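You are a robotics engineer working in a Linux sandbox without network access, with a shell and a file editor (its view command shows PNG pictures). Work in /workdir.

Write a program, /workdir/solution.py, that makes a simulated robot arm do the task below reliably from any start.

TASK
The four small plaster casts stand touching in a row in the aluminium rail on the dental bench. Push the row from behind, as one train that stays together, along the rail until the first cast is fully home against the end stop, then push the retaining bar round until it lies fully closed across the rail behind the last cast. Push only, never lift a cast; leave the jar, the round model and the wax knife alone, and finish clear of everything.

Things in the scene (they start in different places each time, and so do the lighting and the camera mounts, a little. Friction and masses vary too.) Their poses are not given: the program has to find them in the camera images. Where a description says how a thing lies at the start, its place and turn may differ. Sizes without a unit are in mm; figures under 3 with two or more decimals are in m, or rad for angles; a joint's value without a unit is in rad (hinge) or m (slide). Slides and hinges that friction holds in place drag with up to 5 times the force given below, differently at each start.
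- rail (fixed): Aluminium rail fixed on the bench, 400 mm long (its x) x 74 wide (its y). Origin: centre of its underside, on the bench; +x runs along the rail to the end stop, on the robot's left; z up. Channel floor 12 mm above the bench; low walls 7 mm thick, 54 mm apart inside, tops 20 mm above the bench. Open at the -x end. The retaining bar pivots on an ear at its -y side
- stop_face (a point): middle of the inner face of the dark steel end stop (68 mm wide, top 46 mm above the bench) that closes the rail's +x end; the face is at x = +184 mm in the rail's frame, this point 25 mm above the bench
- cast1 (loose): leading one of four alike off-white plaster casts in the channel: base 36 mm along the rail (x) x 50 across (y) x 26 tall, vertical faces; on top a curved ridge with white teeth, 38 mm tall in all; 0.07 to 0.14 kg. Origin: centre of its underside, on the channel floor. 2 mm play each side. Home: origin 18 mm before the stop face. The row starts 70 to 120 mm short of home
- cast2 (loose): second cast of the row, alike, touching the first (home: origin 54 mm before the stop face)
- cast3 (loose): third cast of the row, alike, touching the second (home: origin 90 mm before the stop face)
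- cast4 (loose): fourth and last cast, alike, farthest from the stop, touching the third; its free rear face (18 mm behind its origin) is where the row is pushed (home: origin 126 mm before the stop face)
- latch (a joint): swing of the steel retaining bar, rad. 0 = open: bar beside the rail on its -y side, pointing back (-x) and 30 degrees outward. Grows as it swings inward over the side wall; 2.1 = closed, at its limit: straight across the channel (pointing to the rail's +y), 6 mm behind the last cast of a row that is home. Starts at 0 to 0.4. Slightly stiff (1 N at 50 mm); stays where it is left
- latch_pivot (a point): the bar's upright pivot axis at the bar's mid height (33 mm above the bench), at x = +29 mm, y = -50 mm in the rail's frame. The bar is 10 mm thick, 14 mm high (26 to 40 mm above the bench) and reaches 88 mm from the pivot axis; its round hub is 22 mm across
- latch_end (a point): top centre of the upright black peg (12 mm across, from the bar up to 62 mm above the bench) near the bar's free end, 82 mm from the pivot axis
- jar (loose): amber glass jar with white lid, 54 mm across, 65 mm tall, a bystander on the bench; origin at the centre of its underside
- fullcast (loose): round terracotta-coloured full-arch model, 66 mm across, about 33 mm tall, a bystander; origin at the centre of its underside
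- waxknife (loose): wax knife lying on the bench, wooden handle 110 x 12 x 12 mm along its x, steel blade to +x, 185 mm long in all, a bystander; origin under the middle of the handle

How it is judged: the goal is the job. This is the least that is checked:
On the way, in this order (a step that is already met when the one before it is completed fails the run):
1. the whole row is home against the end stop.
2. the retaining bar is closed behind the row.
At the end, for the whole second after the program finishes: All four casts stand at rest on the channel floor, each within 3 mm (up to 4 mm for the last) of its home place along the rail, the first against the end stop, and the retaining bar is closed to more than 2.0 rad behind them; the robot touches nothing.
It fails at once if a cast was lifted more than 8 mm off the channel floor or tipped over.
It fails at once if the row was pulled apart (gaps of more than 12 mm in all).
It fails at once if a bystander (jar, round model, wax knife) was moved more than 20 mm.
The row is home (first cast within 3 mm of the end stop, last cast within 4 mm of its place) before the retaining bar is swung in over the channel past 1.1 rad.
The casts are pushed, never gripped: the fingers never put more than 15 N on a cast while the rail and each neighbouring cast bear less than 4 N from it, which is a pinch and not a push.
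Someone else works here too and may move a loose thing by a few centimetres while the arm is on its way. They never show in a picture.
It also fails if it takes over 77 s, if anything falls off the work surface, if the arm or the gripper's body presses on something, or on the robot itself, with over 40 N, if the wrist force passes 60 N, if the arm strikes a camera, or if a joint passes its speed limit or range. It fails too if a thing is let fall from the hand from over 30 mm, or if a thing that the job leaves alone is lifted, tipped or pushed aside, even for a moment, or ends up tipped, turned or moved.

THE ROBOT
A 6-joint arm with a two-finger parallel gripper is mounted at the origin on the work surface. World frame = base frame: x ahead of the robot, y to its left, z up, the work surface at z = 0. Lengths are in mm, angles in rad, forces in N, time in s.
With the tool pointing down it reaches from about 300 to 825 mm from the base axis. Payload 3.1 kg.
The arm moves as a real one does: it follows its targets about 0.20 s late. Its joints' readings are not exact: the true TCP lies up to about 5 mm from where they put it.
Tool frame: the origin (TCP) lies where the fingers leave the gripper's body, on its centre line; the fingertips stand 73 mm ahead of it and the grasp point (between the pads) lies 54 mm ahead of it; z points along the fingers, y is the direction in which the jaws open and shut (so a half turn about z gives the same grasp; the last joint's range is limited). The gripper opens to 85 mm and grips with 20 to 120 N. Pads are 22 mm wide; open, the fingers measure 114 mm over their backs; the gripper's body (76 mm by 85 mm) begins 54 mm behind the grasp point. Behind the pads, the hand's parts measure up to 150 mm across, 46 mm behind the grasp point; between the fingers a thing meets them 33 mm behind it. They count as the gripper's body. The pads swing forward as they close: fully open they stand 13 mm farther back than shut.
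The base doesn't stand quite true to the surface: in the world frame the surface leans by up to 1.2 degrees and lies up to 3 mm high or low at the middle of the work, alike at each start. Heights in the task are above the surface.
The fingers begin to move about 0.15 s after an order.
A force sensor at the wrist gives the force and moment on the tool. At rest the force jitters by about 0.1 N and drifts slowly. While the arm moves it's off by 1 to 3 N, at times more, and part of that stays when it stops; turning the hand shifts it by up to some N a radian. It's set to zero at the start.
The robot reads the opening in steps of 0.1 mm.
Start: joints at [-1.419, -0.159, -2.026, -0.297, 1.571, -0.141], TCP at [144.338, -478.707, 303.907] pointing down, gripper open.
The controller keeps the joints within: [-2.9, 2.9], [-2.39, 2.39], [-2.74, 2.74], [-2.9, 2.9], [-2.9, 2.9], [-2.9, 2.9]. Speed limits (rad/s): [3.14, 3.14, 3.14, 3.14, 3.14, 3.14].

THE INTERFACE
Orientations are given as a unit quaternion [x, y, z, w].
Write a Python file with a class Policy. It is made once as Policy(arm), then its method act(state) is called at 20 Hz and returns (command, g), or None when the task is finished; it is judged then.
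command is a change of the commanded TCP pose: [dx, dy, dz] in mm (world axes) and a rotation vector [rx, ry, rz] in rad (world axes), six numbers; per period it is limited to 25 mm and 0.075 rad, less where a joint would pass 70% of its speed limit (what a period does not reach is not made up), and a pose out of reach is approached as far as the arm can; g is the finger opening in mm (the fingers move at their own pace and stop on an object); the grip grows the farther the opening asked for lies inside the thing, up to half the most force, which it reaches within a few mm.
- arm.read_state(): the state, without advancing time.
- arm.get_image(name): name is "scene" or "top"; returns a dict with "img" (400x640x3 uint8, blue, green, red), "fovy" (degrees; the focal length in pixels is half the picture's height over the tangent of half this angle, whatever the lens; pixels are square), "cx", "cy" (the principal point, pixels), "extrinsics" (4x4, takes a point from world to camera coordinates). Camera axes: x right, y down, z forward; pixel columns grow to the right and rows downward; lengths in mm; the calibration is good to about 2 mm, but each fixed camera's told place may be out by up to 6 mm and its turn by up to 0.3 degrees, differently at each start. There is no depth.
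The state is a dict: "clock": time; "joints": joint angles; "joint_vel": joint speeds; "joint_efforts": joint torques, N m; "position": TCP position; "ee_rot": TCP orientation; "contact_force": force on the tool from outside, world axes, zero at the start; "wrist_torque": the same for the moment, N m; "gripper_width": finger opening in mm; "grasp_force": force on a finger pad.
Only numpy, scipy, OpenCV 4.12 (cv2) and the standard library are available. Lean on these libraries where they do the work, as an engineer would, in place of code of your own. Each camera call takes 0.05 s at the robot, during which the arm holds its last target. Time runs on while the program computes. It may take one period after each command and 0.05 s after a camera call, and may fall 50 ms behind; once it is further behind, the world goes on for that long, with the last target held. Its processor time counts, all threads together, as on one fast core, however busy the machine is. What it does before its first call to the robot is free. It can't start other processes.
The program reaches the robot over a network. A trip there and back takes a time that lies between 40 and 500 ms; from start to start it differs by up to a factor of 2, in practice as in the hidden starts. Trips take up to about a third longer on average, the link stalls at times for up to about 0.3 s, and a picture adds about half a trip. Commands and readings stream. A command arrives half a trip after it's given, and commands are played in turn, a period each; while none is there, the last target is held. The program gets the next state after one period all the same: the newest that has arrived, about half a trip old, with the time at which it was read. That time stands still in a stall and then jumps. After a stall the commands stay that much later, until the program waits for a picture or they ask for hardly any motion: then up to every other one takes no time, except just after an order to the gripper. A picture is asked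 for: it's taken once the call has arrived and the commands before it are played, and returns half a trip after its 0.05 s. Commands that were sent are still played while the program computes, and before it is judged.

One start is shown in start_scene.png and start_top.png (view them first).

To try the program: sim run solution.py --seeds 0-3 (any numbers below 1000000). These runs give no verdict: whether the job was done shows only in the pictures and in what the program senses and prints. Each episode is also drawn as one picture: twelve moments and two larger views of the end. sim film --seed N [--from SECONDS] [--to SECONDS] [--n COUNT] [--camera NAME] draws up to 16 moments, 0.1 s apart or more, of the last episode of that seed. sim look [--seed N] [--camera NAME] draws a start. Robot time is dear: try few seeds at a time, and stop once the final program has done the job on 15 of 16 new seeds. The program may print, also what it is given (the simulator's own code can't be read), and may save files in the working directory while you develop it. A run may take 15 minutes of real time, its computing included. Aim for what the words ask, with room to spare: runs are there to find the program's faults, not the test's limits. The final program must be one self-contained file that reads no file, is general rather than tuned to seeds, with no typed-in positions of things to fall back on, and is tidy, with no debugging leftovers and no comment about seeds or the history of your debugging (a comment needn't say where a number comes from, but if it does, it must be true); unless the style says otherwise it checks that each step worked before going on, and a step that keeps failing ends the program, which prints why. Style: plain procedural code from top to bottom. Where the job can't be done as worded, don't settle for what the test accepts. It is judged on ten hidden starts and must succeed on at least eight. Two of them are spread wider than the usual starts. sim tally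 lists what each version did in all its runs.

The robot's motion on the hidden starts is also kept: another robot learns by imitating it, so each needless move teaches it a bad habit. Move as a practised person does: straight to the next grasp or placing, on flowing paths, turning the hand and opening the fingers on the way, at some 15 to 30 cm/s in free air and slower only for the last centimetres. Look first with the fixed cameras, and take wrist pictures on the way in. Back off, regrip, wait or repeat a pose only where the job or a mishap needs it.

View /workdir/start_scene.png

View /workdir/start_top.png

```bash
cd /workdir; ls -la; sim --help; sim run --help; sim look --help; sim film --help; python3 -c "import cv2,scipy,numpy;print(cv2.__version__,scipy.__version__,numpy.__version__)"; nproc
```

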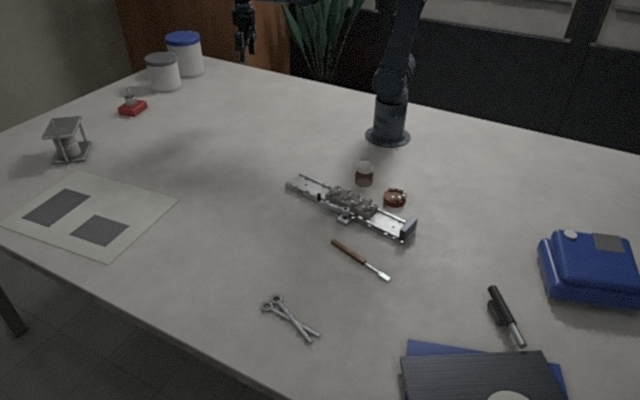

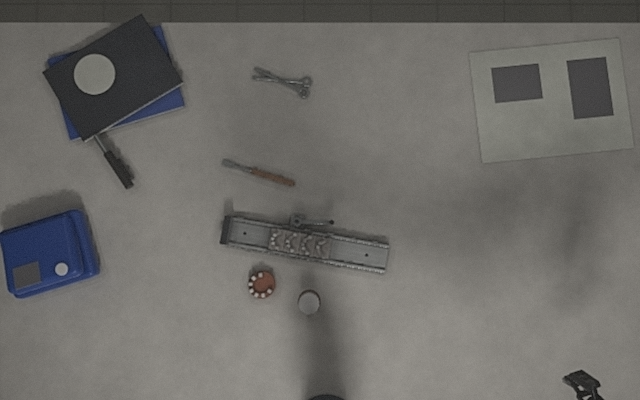

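```text
total 644
drwxr-xr-x  3 agent agent   4096 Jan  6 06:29 .
drwxr-xr-x 23 root  root    4096 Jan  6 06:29 ..
drwxr-xr-x  2 agent agent   4096 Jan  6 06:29 pics
-rw-r--r--  1 agent agent 332524 Jan  1  1970 start_scene.png
-rw-r--r--  1 agent agent 310305 Jan  1  1970 start_top.png
usage: sim [-h] {run,look,film,tally} ...

positional arguments:
  {run,look,film,tally}

options:
  -h, --help            show this help message and exit
usage: sim run [-h] [--seeds SEEDS] [--film] program

positional arguments:
  program

options:
  -h, --help     show this help message and exit
  --seeds SEEDS
  --film
usage: sim look [-h] [--seed SEED] [--camera CAMERA]

options:
  -h, --help       show this help message and exit
  --seed SEED
  --camera CAMERA
usage: sim film [-h] [--seed SEED] [--from START] [--to STOP] [--n N]
                [--camera CAMERA]

options:
  -h, --help       show this help message and exit
  --seed SEED
  --from START
  --to STOP
  --n N
  --camera CAMERA
4.12.0 1.16.1 2.3.5
4
```

```bash
cd /workdir; mkdir -p dev; cat > dev/grab.py <<'E'
import numpy as np, pickle, time, os
class Policy:
    def __init__(s, arm):
        s.arm=arm
        st=arm.read_state(); print(st)
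        d={'st':st}
        for k in range(2):
          for n in ('top','scene'):
            d[n+str(k)]=arm.get_image(n); print(n, arm.read_state()['clock'])
        print({k:v for k,v in d['top0'].items() if k!='img'},{k:v for k,v in d['scene0'].items() if k!='img'})
        i=0
        while os.path.exists('/workdir/dev/g%d.pkl'%i): i+=1
        pickle.dump(d,open('/workdir/dev/g%d.pkl'%i,'wb')); print('saved',i)
    def act(s, st): return None
E
sim run dev/grab.py --seeds 0-1; ls dev pics; sim look --seed 2; ls pics
```

```text
seed 0: ran (2.34 s)
  peaks (forces smoothed over 0.04 s; joint_speed as a share of its limit): {'wrist_N': 0.02, 'joint_speed': 0.0}
  printed:
    {'clock': 0.0, 'joints': array([-1.4174782 , -0.15852657, -2.02643444, -0.28909537,  1.57306482,
           -0.14101861]), 'joint_vel': array([-0.00065336, -0.00079731,  0.00022394, -0.00056428, -0.00099059,
           -0.00035457]), 'joint_efforts': array([-3.44417137e-02, -2.31561244e+01,  2.77446657e+01, -4.62712743e+00,
           -5.69384003e-03,  1.48598171e-02]), 'position': array([ 145.22593402, -477.15111345,  302.14732411]), 'ee_rot': array([ 0.80314198, -0.59577311, -0.00205443, -0.0036236 ]), 'contact_force': array([0., 0., 0.]), 'wrist_torque': array([-5.74161962e-05, -8.07864224e-04,  4.88685471e-04]), 'grasp_force': 0.0, 'gripper_width': 85.40999999999998}
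    top 0.1833
    scene 0.4333
    top 0.7083
    scene 0.9667
    {'fovy': 43.4165562297708, 'cx': 318.9355940084223, 'cy': 207.03208972313385, 'extrinsics': array([[-7.36550002e-03, -9.99904585e-01, -1.16863045e-02,
             1.44128280e+01],
           [-9.97533022e-01,  8.16290756e-03, -6.97225718e-02,
             5.38693686e+02],
           [ 6.98113135e-02,  1.11439330e-02, -9.97497967e-01,
             1.16796982e+03],
           [ 0.00000000e+00,  0.00000000e+00,  0.00000000e+00,
             1.00000000e+00]])} {'fovy': 48.166620071307925, 'cx': 321.4887538791172, 'cy': 204.5490051813163, 'extrinsics': array([[-4.64873654e-01,  8.85118956e-01,  2.13756724e-02,
             2.17855988e+02],
           [ 5.45612974e-01,  3.05408419e-01, -7.80405139e-01,
            -2.46610335e+02],
           [-6.97279692e-01, -3.51126944e-01, -6.24908713e-01,
             1.58278619e+03],
           [ 0.00000000e+00,  0.00000000e+00,  0.00000000e+00,
             1.00000000e+00]])}
    saved 0
seed 1: ran (2.44 s)
  peaks (forces smoothed over 0.04 s; joint_speed as a share of its limit): {'wrist_N': 0.02, 'joint_speed': 0.0}
  printed:
    {'clock': 0.0, 'joints': array([-1.41746948, -0.15851858, -2.02644659, -0.28910404,  1.57306728,
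           -0.14099556]), 'joint_vel': array([-0.00117612, -0.0004288 ,  0.00033543, -0.00028112,  0.00046409,
            0.00030503]), 'joint_efforts': array([-2.63547220e-02, -2.32050264e+01,  2.77631230e+01, -4.62158923e+00,
            3.55156698e-02,  3.46707350e-02]), 'position': array([ 145.23028393, -477.1485156 ,  302.13852418]), 'ee_rot': array([ 0.80313769, -0.59577886, -0.00205771, -0.00362847]), 'contact_force': array([0., 0., 0.]), 'wrist_torque': array([0.00936361, 0.00624204, 0.00352831]), 'grasp_force': 0.0, 'gripper_width': 85.40999999999998}
    top 0.2083
    scene 0.45
    top 0.7917
    scene 1.0583
    {'fovy': 43.4165562297708, 'cx': 318.9355940084223, 'cy': 207.03208972313385, 'extrinsics': array([[-2.01604364e-02, -9.99666217e-01, -1.61558717e-02,
             3.58911968e+01],
           [-9.96618510e-01,  2.13811623e-02, -7.93371954e-02,
             5.33953463e+02],
           [ 7.96561453e-02,  1.45017683e-02, -9.96716909e-01,
             1.18497125e+03],
           [ 0.00000000e+00,  0.00000000e+00,  0.00000000e+00,
             1.00000000e+00]])} {'fovy': 48.166620071307925, 'cx': 321.4887538791172, 'cy': 204.5490051813163, 'extrinsics': array([[-4.38067022e-01,  8.98700280e-01,  2.08588178e-02,
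             1.97159934e+02],
           [ 5.44458299e-01,  2.83714284e-01, -7.89348697e-01,
            -2.54543500e+02],
           [-7.15305840e-01, -3.34430877e-01, -6.13590698e-01,
             1.56186575e+03],
           [ 0.00000000e+00,  0.00000000e+00,  0.00000000e+00,
             1.00000000e+00]])}
    saved 1
2 run
dev:
g0.pkl
g1.pkl
grab.py

pics:
picture: /workdir/pics/look_1.png
look_1.png
```

```bash
cd /workdir; sim run dev/grab.py --seeds 2-11 | grep -E "saved|scene 0|seed"; cat > dev/crop.py <<'E'
import pickle,cv2,numpy as np,sys
def proj(c,P):
    P=np.atleast_2d(P).astype(float);E=c['extrinsics'];q=P@E[:3,:3].T+E[:3,3]
    f=200/np.tan(np.radians(c['fovy'])/2)
    return q[:,:2]/q[:,2:]*f+[c['cx'],c['cy']]
for n in('top','scene'):
    T=[]
    for i in range(12):
        d=pickle.load(open(f'dev/g{i}.pkl','rb'));T.append(d[n+'0']['img'])
    cv2.imwrite(f'dev/all_{n}.png',np.vstack([np.hstack(T[r*3:r*3+3]) for r in range(4)]))
d=pickle.load(open('dev/g0.pkl','rb'))
E
python3 dev/crop.py
```

View /workdir/dev/all_top.png

View /workdir/dev/all_scene.png

```text
seed 2: ran (2.71 s)
    scene 0.6167
    saved 3
seed 3: ran (2.54 s)
    scene 0.5
    saved 5
seed 4: ran (2.33 s)
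    scene 0.4417
    scene 0.95
    saved 2
seed 5: ran (2.3 s)
    scene 0.5083
    scene 0.9417
    saved 4
seed 6: ran (2.28 s)
    scene 0.4333
    scene 0.9167
    saved 6
seed 7: ran (2.53 s)
    scene 0.55
    saved 9
seed 8: ran (2.25 s)
    scene 0.4583
    scene 0.8917
    saved 8
seed 9: ran (2.21 s)
    scene 0.4
    scene 0.8333
    saved 7
seed 10: ran (2.63 s)
    scene 0.5
    saved 10
seed 11: ran (2.48 s)
    scene 0.5167
    saved 11
```

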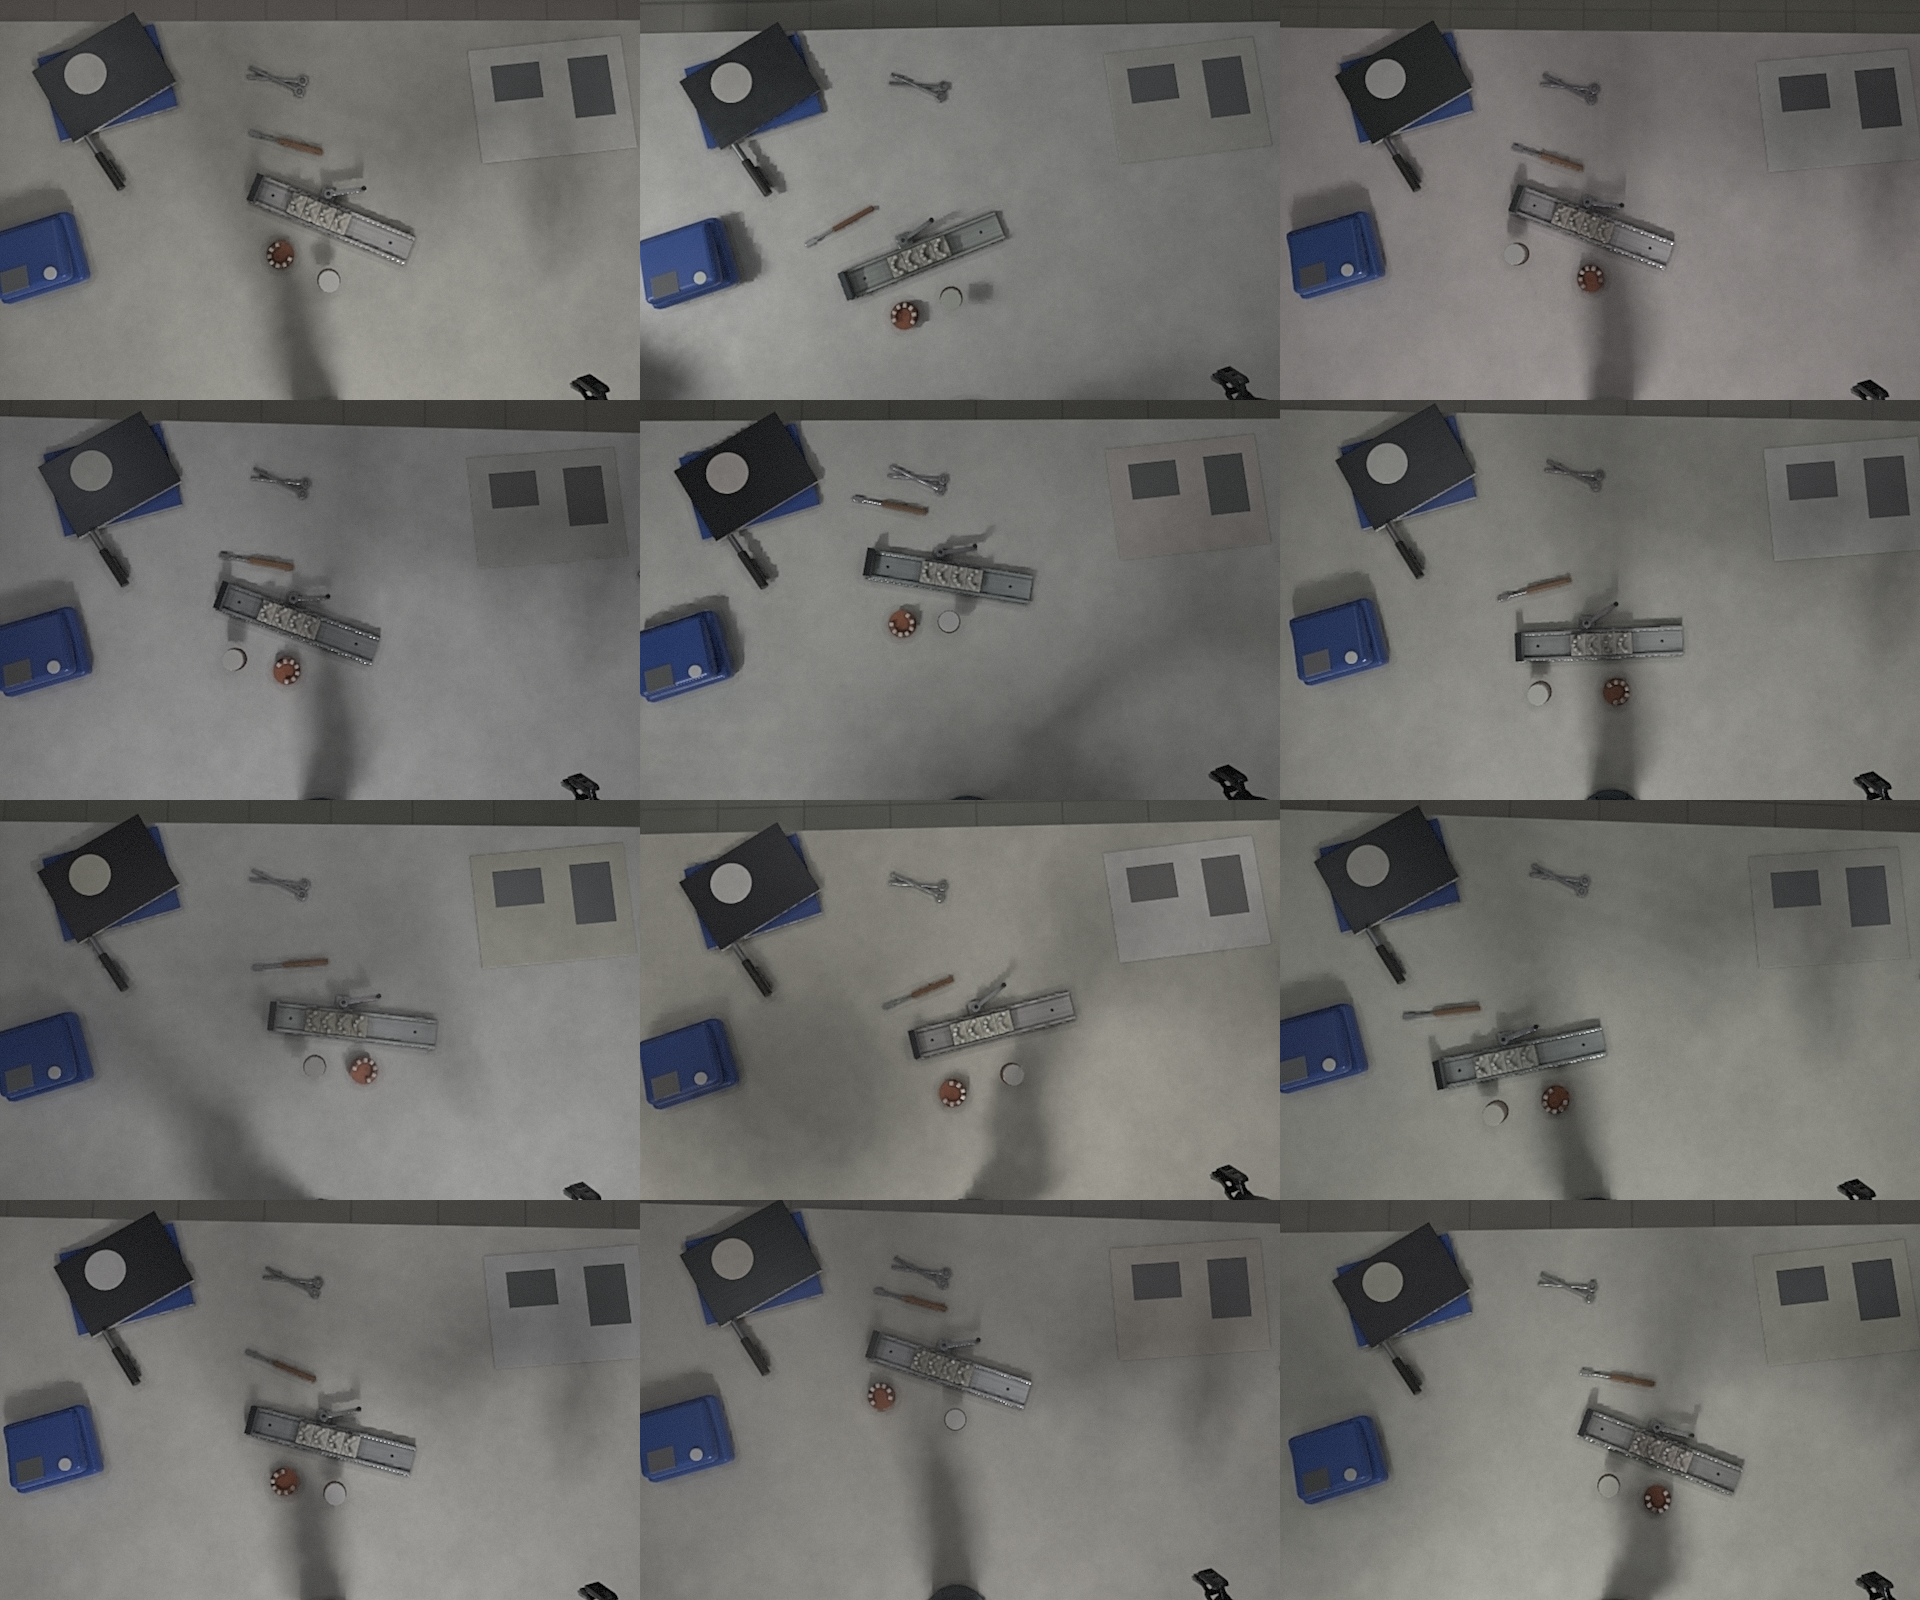

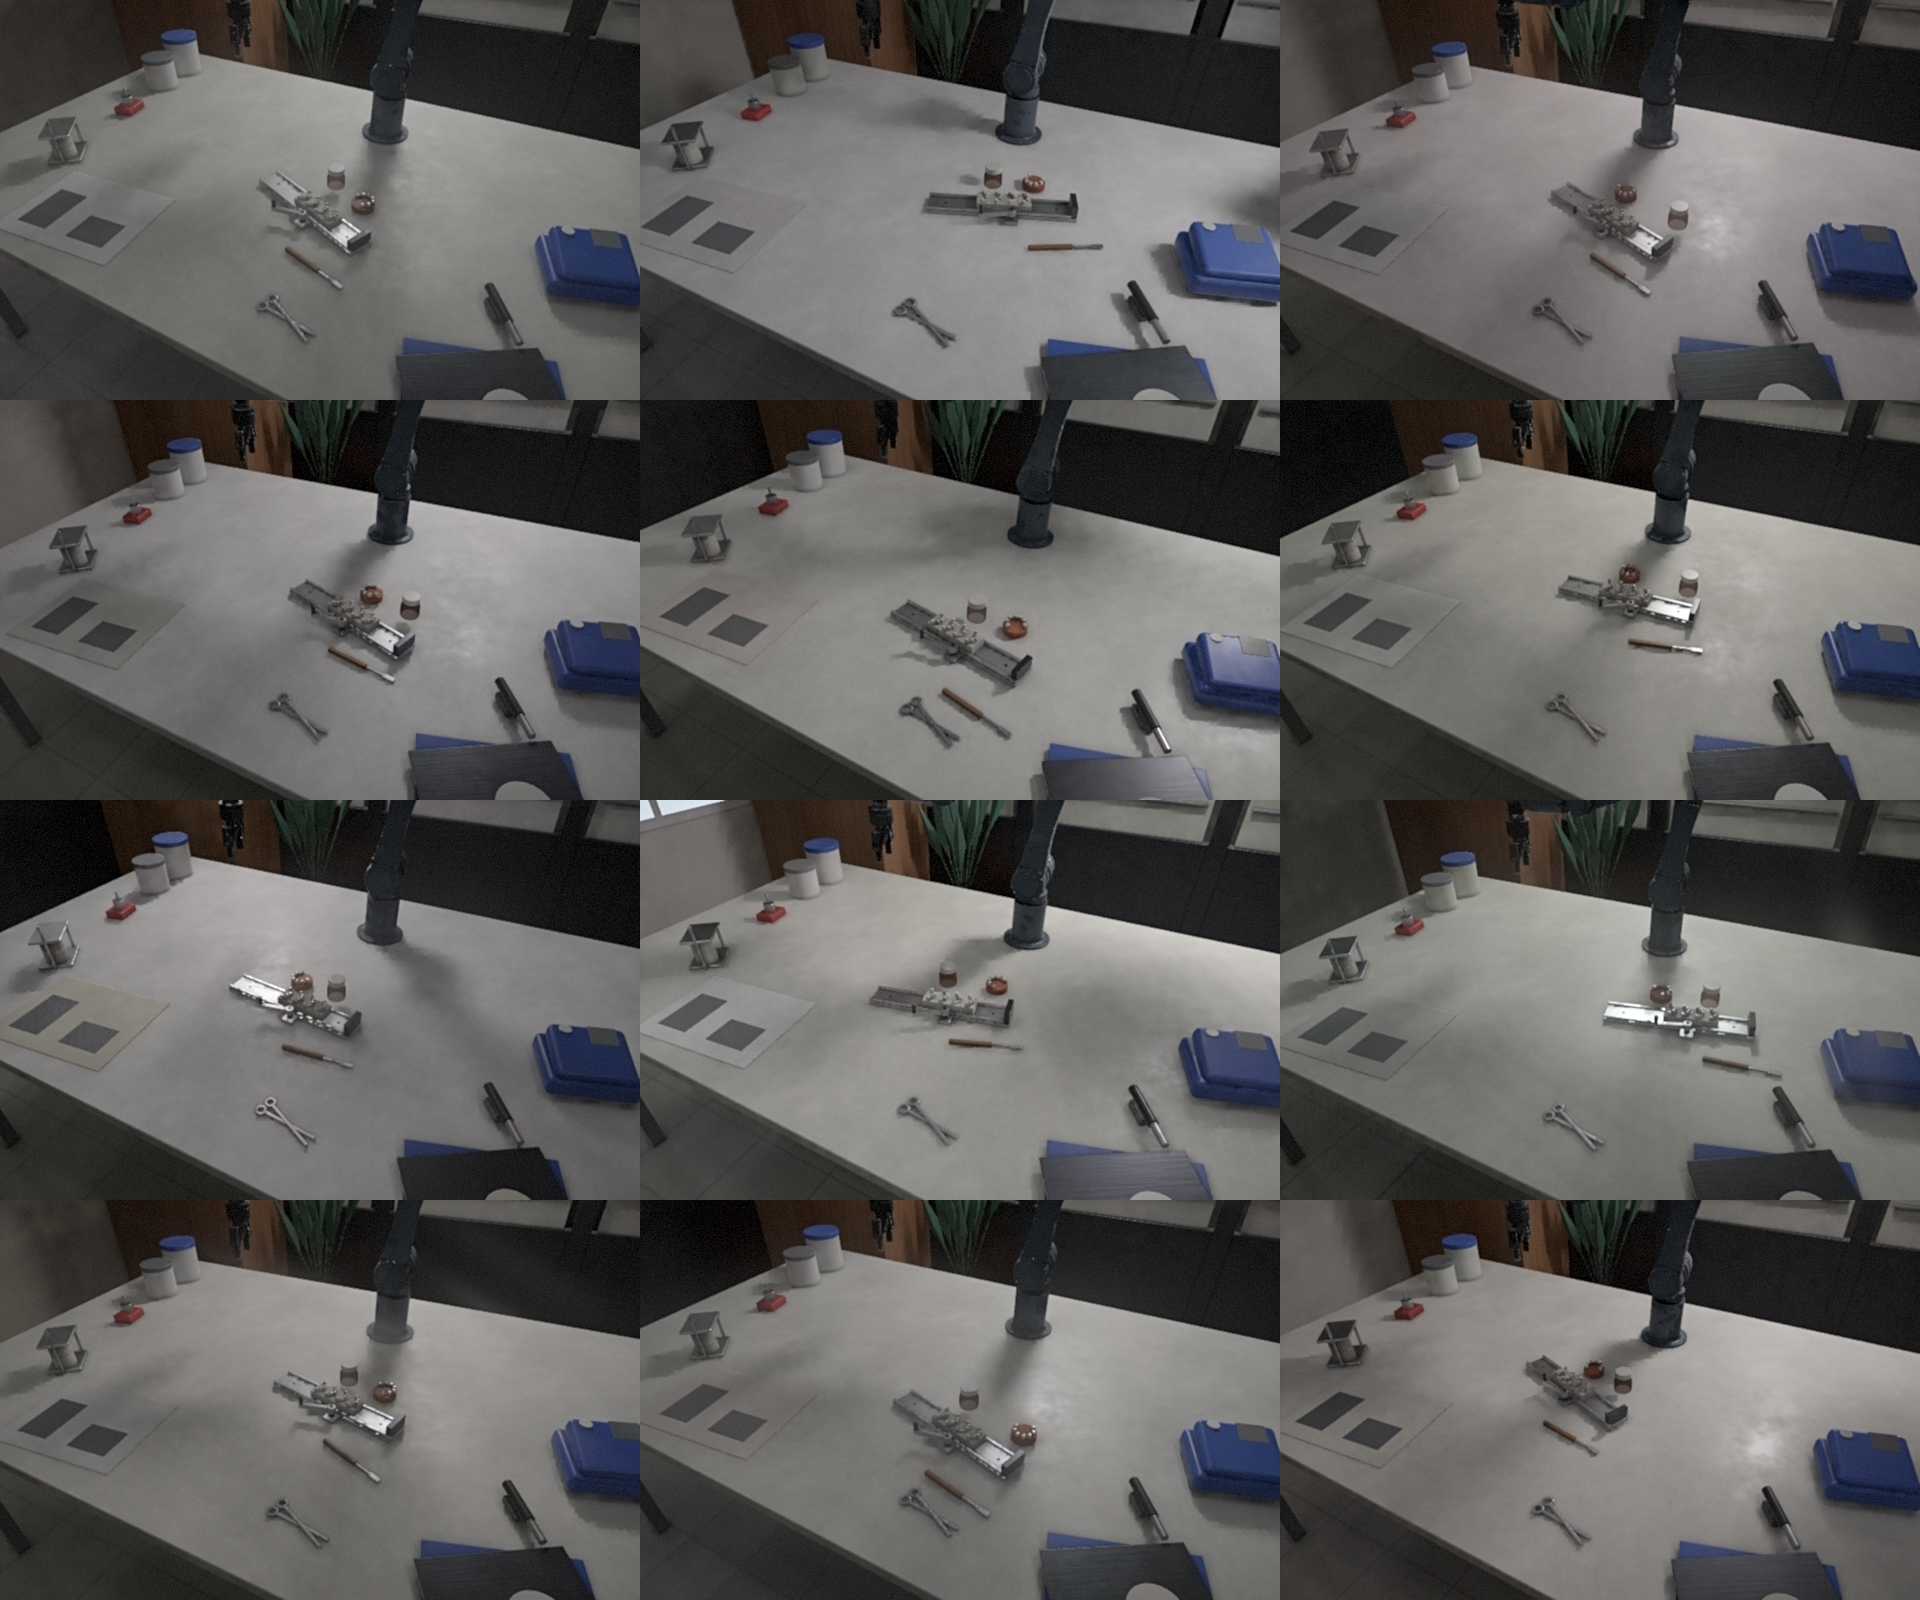

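```bash
cd /workdir; cat > dev/util.py <<'E'
import pickle,cv2,numpy as np,sys
def proj(c,P):
    P=np.atleast_2d(P).astype(float);E=c['extrinsics'];q=P@E[:3,:3].T+E[:3,3]
    f=200/np.tan(np.radians(c['fovy'])/2)
    return q[:,:2]/q[:,2:]*f+[c['cx'],c['cy']]
def load(i): return pickle.load(open(f'/workdir/dev/g{i}.pkl','rb'))
E
cat > dev/crop.py <<'E'
from util import *
T=[]
for i in (0,1,5,6,10,11):
    d=load(i);c=d['top0'];im=(c['img'].astype(float)+d['top1']['img'])/2
    cc={0:(332,218),1:(284,255),5:(320,240),6:(352,224),10:(310,170),11:(380,250)}[i]
    im=im[cc[1]-60:cc[1]+60,cc[0]-100:cc[0]+100]
    T.append(cv2.resize(np.clip(im*1.5,0,255).astype(np.uint8),None,fx=5,fy=5,interpolation=cv2.INTER_CUBIC))
cv2.imwrite('/workdir/dev/z.png',np.vstack([np.hstack(T[r*2:r*2+2]) for r in range(3)]))
E
python3 dev/crop.py
```

View /workdir/dev/z.png

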